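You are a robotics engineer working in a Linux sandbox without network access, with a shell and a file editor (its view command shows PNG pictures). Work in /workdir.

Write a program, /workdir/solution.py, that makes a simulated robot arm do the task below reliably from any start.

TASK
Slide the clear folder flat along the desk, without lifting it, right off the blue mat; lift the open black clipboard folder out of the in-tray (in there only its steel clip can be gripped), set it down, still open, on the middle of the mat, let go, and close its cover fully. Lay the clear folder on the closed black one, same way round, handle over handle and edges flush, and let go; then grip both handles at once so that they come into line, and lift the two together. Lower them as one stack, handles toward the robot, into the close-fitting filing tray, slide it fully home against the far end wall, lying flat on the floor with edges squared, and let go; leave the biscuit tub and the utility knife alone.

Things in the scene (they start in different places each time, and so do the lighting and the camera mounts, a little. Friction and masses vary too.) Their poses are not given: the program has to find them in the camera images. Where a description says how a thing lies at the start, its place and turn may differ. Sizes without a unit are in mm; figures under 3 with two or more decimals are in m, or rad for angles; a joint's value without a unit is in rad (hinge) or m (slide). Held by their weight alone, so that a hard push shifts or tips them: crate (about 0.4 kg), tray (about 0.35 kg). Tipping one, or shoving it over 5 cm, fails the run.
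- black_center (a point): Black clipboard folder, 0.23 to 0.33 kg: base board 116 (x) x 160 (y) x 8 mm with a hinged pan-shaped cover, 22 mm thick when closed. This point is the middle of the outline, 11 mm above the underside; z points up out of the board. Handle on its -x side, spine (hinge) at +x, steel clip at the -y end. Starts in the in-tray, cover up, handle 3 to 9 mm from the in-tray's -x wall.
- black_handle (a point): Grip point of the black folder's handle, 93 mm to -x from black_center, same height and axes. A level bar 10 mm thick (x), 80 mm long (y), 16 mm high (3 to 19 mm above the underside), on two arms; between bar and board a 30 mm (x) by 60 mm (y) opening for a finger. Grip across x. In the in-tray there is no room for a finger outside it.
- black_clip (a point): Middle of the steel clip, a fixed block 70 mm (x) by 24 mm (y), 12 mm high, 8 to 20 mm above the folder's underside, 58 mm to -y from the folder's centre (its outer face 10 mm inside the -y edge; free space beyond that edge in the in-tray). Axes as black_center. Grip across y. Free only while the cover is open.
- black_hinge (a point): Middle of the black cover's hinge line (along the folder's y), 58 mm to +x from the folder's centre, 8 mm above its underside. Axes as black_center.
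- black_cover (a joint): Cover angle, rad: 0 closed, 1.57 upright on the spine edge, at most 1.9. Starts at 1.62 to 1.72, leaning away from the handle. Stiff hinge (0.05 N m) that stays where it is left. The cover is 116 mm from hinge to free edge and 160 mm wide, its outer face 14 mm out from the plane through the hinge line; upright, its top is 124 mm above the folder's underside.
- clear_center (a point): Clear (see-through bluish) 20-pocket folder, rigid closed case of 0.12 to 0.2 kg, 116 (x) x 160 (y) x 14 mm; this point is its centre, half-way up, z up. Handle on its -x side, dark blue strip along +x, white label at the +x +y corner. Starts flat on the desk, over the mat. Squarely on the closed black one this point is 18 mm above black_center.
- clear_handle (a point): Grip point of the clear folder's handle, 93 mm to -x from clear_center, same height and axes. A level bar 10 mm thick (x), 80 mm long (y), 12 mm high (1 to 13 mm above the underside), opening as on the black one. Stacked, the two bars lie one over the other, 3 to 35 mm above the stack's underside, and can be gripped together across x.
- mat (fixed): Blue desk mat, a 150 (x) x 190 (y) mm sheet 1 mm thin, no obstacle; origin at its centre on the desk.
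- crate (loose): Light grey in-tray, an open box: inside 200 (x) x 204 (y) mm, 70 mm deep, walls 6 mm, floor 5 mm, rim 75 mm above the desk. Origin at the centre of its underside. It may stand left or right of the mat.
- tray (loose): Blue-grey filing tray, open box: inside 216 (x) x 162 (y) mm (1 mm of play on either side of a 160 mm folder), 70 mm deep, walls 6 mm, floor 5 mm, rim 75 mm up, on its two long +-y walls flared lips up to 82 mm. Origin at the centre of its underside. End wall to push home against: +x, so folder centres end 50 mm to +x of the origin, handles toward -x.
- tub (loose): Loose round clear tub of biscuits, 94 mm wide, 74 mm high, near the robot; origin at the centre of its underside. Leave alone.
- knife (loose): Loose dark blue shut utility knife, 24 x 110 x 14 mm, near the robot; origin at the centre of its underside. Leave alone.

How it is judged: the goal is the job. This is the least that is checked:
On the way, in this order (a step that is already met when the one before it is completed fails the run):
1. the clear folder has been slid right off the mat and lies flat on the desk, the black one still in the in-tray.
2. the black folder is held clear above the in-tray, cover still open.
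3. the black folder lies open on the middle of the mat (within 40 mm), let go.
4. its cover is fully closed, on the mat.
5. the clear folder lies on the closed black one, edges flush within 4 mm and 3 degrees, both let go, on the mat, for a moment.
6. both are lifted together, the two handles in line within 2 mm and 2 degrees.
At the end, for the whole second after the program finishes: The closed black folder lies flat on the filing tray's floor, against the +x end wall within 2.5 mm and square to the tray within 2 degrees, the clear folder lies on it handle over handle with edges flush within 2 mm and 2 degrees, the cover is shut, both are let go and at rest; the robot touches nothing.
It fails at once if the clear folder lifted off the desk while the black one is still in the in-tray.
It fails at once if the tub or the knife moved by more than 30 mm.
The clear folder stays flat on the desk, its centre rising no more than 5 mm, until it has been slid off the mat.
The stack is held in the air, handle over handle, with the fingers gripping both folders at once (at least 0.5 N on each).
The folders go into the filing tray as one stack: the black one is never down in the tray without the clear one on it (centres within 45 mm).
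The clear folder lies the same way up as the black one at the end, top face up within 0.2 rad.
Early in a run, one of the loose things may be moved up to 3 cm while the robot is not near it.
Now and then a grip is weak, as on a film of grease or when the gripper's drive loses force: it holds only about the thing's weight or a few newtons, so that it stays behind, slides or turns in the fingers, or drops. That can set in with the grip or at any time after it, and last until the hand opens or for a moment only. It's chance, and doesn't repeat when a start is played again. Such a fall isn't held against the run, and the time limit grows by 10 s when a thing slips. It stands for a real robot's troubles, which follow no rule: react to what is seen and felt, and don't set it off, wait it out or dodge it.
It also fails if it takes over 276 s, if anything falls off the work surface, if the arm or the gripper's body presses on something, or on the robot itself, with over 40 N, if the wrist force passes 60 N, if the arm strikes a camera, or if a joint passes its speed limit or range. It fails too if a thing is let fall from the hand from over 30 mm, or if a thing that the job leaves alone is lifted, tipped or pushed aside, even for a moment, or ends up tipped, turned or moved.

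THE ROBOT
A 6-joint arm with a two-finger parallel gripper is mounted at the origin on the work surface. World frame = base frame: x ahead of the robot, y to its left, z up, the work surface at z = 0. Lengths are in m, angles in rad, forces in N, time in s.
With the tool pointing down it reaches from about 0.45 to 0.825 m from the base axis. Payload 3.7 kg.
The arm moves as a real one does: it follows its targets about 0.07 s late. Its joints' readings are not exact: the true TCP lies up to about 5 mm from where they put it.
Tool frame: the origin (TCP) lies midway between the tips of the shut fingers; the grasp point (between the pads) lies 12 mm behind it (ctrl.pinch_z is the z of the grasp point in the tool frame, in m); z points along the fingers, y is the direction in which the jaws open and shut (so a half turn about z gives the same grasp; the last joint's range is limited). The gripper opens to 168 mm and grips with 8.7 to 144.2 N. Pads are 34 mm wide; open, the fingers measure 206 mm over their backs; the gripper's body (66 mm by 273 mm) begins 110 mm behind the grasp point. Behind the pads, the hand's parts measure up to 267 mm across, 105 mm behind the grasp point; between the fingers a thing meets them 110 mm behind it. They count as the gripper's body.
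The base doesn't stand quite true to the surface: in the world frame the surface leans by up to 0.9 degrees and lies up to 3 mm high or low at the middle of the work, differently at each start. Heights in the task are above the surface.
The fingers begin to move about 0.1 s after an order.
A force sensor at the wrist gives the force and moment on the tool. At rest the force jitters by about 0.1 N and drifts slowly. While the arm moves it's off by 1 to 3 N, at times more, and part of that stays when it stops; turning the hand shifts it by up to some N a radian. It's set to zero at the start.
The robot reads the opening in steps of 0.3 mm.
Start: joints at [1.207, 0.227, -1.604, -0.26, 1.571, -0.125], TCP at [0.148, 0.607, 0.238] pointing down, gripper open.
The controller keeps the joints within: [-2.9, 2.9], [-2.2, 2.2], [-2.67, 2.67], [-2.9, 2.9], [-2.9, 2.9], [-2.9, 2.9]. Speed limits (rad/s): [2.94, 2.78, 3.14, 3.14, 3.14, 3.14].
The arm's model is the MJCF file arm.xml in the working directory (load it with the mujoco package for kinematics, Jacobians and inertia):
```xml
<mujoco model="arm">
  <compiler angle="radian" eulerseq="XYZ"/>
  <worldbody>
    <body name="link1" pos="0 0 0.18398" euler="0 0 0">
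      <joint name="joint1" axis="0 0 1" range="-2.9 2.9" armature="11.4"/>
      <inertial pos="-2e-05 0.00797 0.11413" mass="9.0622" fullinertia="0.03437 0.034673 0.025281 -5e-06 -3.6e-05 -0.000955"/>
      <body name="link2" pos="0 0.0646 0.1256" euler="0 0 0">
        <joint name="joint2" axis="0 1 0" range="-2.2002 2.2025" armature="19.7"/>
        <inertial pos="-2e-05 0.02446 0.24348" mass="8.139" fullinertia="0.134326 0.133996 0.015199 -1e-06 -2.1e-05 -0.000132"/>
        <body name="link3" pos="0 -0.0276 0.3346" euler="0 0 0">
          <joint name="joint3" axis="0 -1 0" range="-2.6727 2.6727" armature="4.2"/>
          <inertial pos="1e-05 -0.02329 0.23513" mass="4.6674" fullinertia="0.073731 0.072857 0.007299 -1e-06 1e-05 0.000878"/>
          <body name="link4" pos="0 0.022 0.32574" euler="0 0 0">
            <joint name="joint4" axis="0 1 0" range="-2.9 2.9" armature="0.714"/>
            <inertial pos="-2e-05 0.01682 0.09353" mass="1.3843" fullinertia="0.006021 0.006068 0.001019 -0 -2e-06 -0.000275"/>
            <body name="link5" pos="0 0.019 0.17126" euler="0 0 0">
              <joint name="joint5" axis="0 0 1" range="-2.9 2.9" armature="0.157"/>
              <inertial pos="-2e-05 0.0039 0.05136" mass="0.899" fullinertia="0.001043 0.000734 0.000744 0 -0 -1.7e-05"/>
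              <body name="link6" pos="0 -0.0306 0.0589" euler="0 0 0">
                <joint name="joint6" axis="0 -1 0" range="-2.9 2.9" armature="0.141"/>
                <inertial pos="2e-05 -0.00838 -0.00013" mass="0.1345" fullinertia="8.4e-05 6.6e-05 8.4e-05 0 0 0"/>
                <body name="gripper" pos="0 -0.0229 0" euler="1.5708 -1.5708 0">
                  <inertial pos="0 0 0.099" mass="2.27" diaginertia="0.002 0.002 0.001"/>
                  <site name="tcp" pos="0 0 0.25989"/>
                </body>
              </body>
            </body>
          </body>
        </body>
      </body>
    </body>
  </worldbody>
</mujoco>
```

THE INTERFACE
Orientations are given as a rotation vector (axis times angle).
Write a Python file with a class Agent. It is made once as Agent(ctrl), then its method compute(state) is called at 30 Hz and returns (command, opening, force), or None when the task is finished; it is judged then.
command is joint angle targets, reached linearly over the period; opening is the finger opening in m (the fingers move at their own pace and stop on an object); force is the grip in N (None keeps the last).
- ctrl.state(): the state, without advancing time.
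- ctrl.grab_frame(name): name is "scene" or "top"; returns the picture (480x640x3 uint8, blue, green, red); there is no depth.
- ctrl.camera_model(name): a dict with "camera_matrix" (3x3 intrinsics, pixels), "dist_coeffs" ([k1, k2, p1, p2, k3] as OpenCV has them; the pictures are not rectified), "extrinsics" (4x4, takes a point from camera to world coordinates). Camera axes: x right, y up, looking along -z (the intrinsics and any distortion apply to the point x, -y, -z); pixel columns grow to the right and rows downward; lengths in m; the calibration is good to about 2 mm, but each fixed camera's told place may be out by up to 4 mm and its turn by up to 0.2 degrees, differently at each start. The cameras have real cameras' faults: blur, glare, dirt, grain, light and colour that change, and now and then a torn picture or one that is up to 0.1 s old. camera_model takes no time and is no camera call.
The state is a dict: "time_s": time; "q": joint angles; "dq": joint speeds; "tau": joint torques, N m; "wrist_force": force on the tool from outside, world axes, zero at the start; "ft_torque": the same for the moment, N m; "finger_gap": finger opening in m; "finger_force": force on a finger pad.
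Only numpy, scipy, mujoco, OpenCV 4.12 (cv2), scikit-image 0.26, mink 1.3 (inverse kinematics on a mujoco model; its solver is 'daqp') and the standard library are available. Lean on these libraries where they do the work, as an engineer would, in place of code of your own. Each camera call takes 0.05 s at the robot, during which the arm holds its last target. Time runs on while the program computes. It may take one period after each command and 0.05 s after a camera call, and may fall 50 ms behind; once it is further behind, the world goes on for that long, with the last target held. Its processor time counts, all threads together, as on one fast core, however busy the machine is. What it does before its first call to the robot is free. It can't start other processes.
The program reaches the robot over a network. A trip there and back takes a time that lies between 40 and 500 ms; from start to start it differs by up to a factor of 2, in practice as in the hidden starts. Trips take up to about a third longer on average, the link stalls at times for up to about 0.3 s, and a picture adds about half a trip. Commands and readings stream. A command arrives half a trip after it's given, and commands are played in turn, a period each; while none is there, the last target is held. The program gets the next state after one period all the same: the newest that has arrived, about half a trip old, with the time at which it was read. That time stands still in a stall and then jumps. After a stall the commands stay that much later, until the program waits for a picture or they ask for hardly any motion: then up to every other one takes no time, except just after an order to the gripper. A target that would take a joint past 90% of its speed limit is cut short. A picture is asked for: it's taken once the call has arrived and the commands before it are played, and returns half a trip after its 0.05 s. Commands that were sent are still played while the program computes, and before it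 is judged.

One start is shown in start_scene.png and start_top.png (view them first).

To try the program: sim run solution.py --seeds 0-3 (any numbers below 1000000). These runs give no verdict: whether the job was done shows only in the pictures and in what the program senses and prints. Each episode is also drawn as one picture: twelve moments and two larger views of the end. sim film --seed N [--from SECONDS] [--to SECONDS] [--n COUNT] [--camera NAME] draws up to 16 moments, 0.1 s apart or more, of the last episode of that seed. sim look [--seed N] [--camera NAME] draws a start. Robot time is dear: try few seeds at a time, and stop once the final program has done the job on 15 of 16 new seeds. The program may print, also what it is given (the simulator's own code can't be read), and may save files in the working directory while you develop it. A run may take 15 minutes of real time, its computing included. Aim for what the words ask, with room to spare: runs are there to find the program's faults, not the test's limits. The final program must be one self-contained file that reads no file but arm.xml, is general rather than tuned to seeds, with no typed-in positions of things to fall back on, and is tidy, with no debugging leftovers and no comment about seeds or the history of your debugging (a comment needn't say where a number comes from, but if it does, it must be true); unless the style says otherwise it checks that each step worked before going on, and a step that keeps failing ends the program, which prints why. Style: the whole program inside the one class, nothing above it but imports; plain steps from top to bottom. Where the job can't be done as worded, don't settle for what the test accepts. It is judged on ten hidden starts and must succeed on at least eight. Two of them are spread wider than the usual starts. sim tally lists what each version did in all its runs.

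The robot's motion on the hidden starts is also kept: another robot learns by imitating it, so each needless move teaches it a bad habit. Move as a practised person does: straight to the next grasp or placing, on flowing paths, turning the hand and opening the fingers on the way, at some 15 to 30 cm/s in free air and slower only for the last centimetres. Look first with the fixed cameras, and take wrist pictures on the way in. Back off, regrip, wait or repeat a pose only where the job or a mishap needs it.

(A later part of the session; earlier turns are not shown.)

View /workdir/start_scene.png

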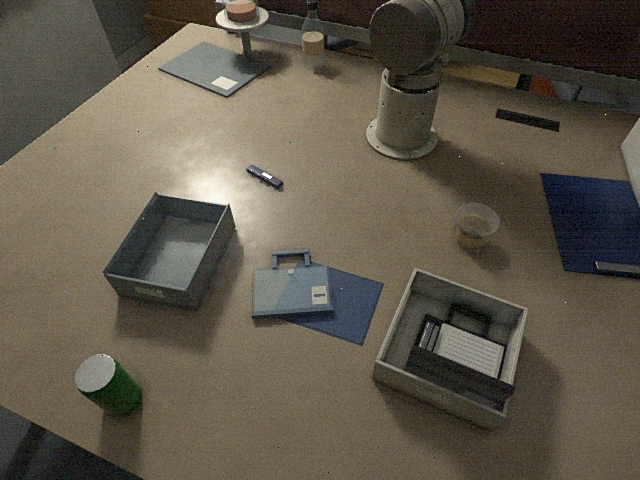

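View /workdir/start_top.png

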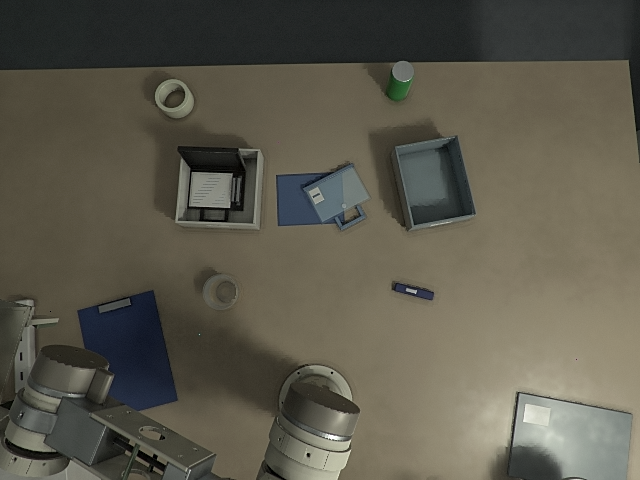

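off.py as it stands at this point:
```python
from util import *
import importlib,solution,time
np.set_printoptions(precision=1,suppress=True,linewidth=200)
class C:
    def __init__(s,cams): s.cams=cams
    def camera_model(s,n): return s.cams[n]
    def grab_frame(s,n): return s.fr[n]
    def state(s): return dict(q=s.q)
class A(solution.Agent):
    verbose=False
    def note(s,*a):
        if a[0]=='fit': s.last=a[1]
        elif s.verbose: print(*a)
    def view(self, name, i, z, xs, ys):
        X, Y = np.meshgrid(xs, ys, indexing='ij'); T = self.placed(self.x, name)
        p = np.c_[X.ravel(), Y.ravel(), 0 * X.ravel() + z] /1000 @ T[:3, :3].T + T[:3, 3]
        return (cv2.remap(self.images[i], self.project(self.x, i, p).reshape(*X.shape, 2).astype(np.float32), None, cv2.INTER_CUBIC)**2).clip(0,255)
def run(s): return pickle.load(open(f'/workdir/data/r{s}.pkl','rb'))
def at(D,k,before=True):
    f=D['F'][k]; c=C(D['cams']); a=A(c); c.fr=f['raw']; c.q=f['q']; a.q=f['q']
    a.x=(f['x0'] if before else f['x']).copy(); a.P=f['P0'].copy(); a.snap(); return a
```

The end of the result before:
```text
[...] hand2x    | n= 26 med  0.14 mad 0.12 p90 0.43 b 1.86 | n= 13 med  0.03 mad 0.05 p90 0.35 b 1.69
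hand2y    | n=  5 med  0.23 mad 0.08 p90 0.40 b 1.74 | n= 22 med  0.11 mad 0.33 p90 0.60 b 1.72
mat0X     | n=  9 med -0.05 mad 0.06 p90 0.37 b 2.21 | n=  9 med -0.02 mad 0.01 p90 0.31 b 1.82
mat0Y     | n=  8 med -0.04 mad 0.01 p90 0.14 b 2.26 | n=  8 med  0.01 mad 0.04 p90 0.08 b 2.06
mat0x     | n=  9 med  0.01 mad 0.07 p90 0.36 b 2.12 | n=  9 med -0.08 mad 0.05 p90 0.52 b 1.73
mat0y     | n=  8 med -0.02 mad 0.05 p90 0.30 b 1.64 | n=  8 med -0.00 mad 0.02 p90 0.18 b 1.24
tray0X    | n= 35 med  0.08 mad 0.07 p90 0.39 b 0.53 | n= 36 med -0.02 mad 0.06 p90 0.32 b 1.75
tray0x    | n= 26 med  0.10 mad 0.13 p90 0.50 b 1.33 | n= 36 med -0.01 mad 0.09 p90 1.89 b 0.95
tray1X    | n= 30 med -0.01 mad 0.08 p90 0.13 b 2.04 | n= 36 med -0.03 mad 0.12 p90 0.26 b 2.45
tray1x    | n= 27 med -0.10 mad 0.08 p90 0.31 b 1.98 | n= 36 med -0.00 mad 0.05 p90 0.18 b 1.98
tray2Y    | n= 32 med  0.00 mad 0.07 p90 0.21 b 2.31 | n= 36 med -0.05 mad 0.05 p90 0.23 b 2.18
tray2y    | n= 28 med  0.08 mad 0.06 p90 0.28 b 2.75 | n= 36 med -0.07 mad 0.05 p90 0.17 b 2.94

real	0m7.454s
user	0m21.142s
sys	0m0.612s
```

```bash
cd /workdir; cat > showh.py <<'E'
import sys,pickle,cv2,numpy as np
def crop(D,f,i,g=0,W=175,H=260,Z=4):
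    c=('top','scene')[i]; n=len(f['uv'])//2
    cam=D['cams'][c]; im=cv2.undistort(f['raw'][c],cam['camera_matrix'],cam['dist_coeffs'])
    im=(255*(im/255)**.8).astype(np.uint8); sl=slice(i*n,i*n+n); uv=f['uv'][sl]
    im=cv2.resize(im,None,fx=Z,fy=Z,interpolation=cv2.INTER_CUBIC)
    for u,ok,se in zip(uv,f['good'][sl],f['seen'][sl]):
        if se: cv2.circle(im,(u*Z+(Z-1)/2).round().astype(int),1,(0,255,0) if ok else (0,0,255),-1)
    m=(f['group'][:n]==g); m2=m&f['seen'][sl]; m=m2 if m2.any() else m
    c=(uv[m].mean(0)*Z).astype(int).clip([W,H],[640*Z-W,480*Z-H])
    return im[c[1]-H:c[1]+H,c[0]-W:c[0]+W]
if __name__=='__main__':
  k=int(sys.argv[2]); j=int(sys.argv[3]); rows=[[],[]]
  for s in sys.argv[1].split(','):
    D=pickle.load(open(f'data/rp{s}.pkl','rb')); f=[f for f in D['F'] if f['k']==k][j]
    for i in (0,1): rows[i].append(crop(D,f,i,0,*map(int,sys.argv[4:])))
  cv2.imwrite('z.png',np.vstack([np.hstack(r) for r in rows]))
E
python showh.py 1,4,5,6,8 1 0 175 380
```

View /workdir/z.png

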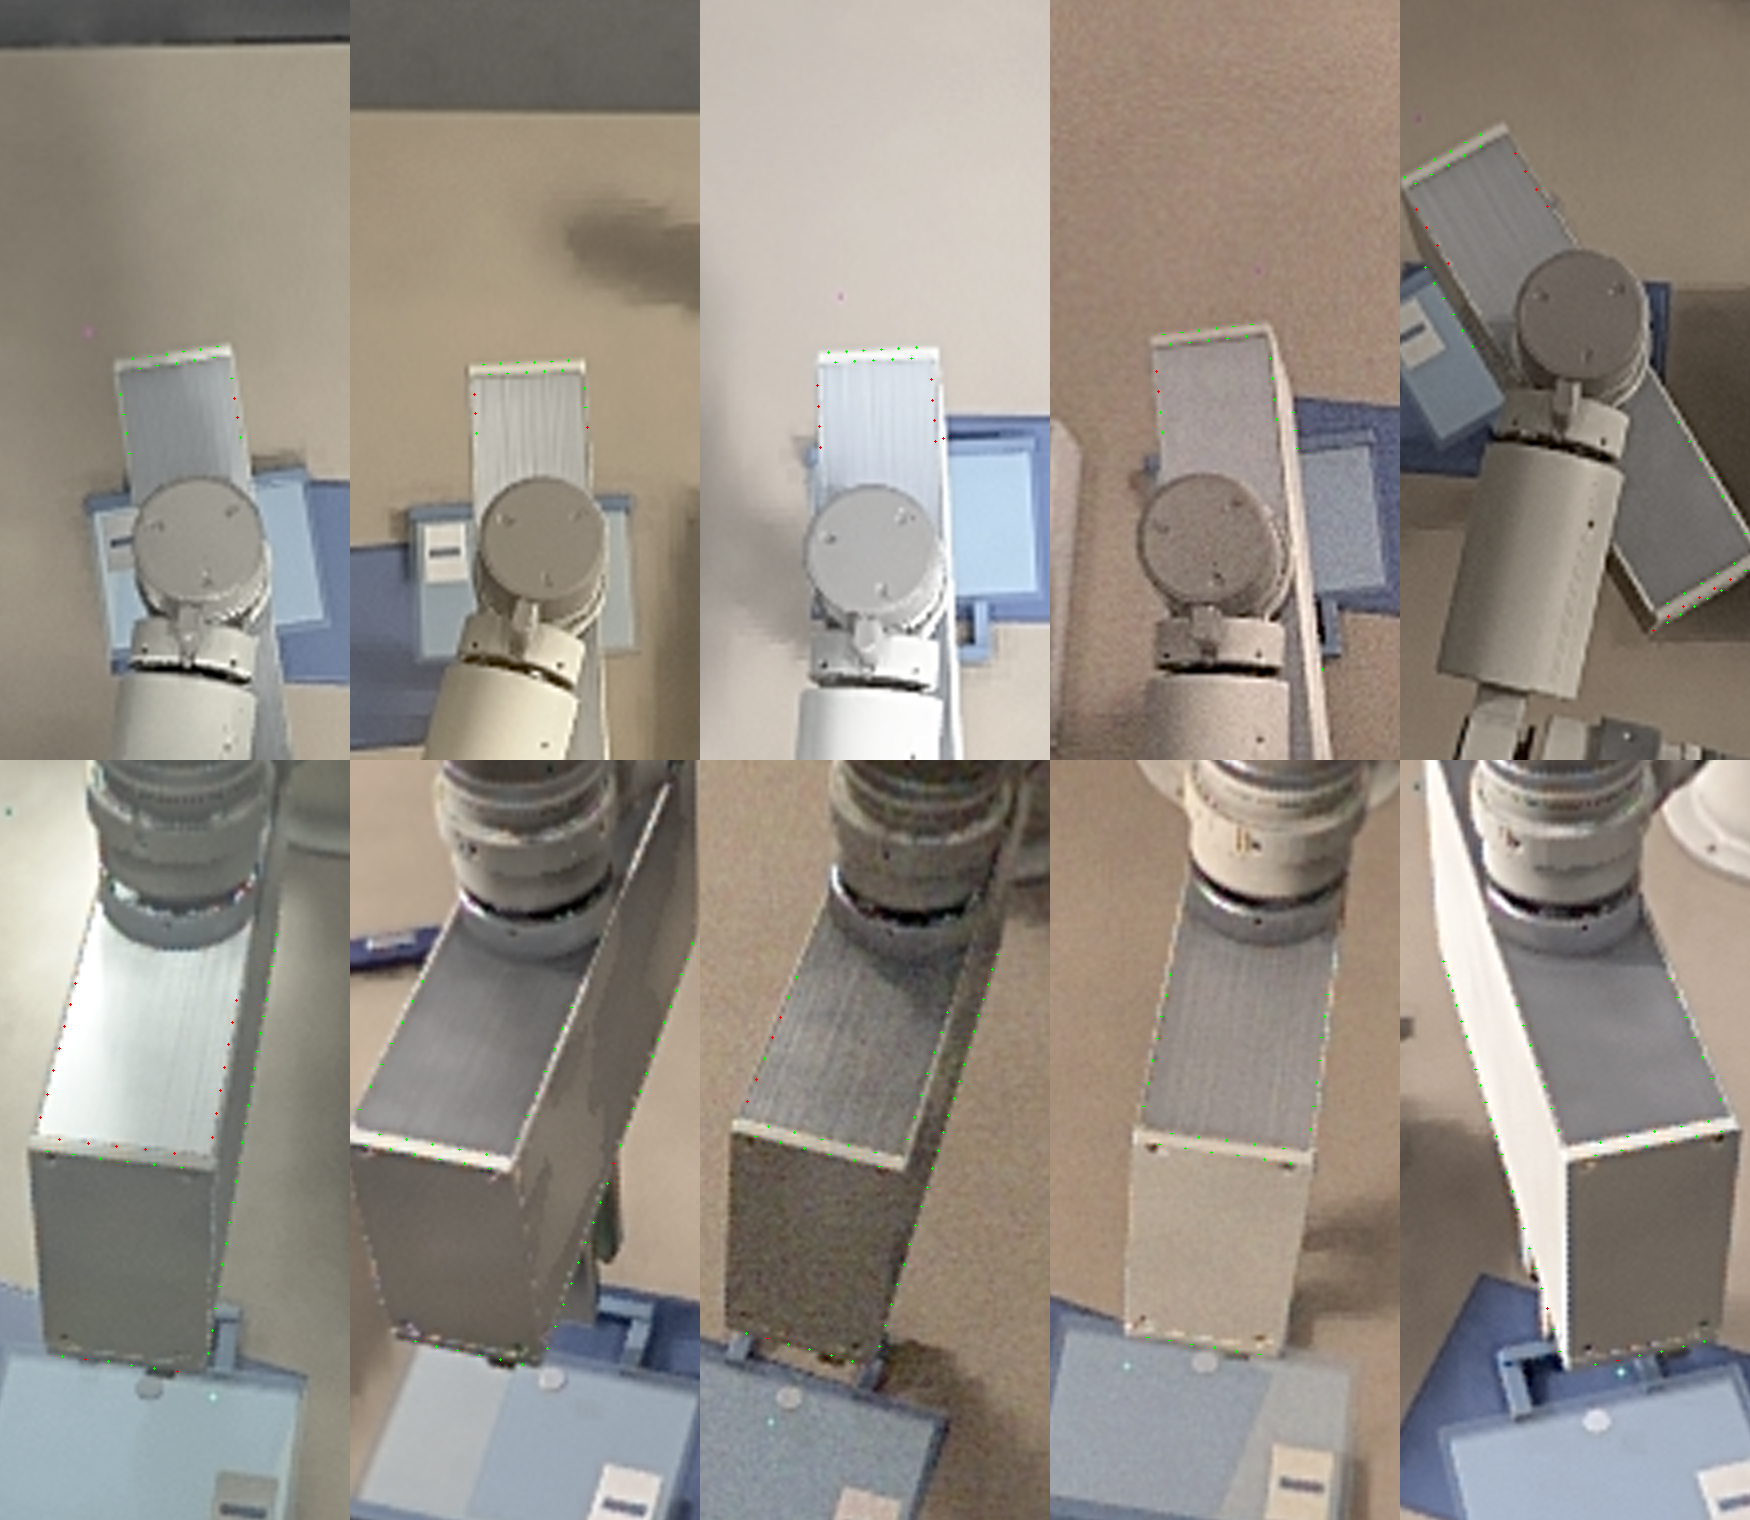

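```bash
cd /workdir; python - <<'E'
from off import *
out=[]
for s in range(9):
    D=pickle.load(open(f'set1/r{s}.pkl','rb')); g=[cv2.cvtColor(D['F'][k]['raw']['scene'],cv2.COLOR_BGR2GRAY).astype(np.float32) for k in (0,1,3)]
    out.append(np.dstack([(x/x.mean()*120).clip(0,255) for x in g]).astype(np.uint8)[110:440,60:600])
cv2.imwrite('z.png',np.vstack([np.hstack(out[i:i+3]) for i in (0,3,6)]))
E
```

View /workdir/z.png

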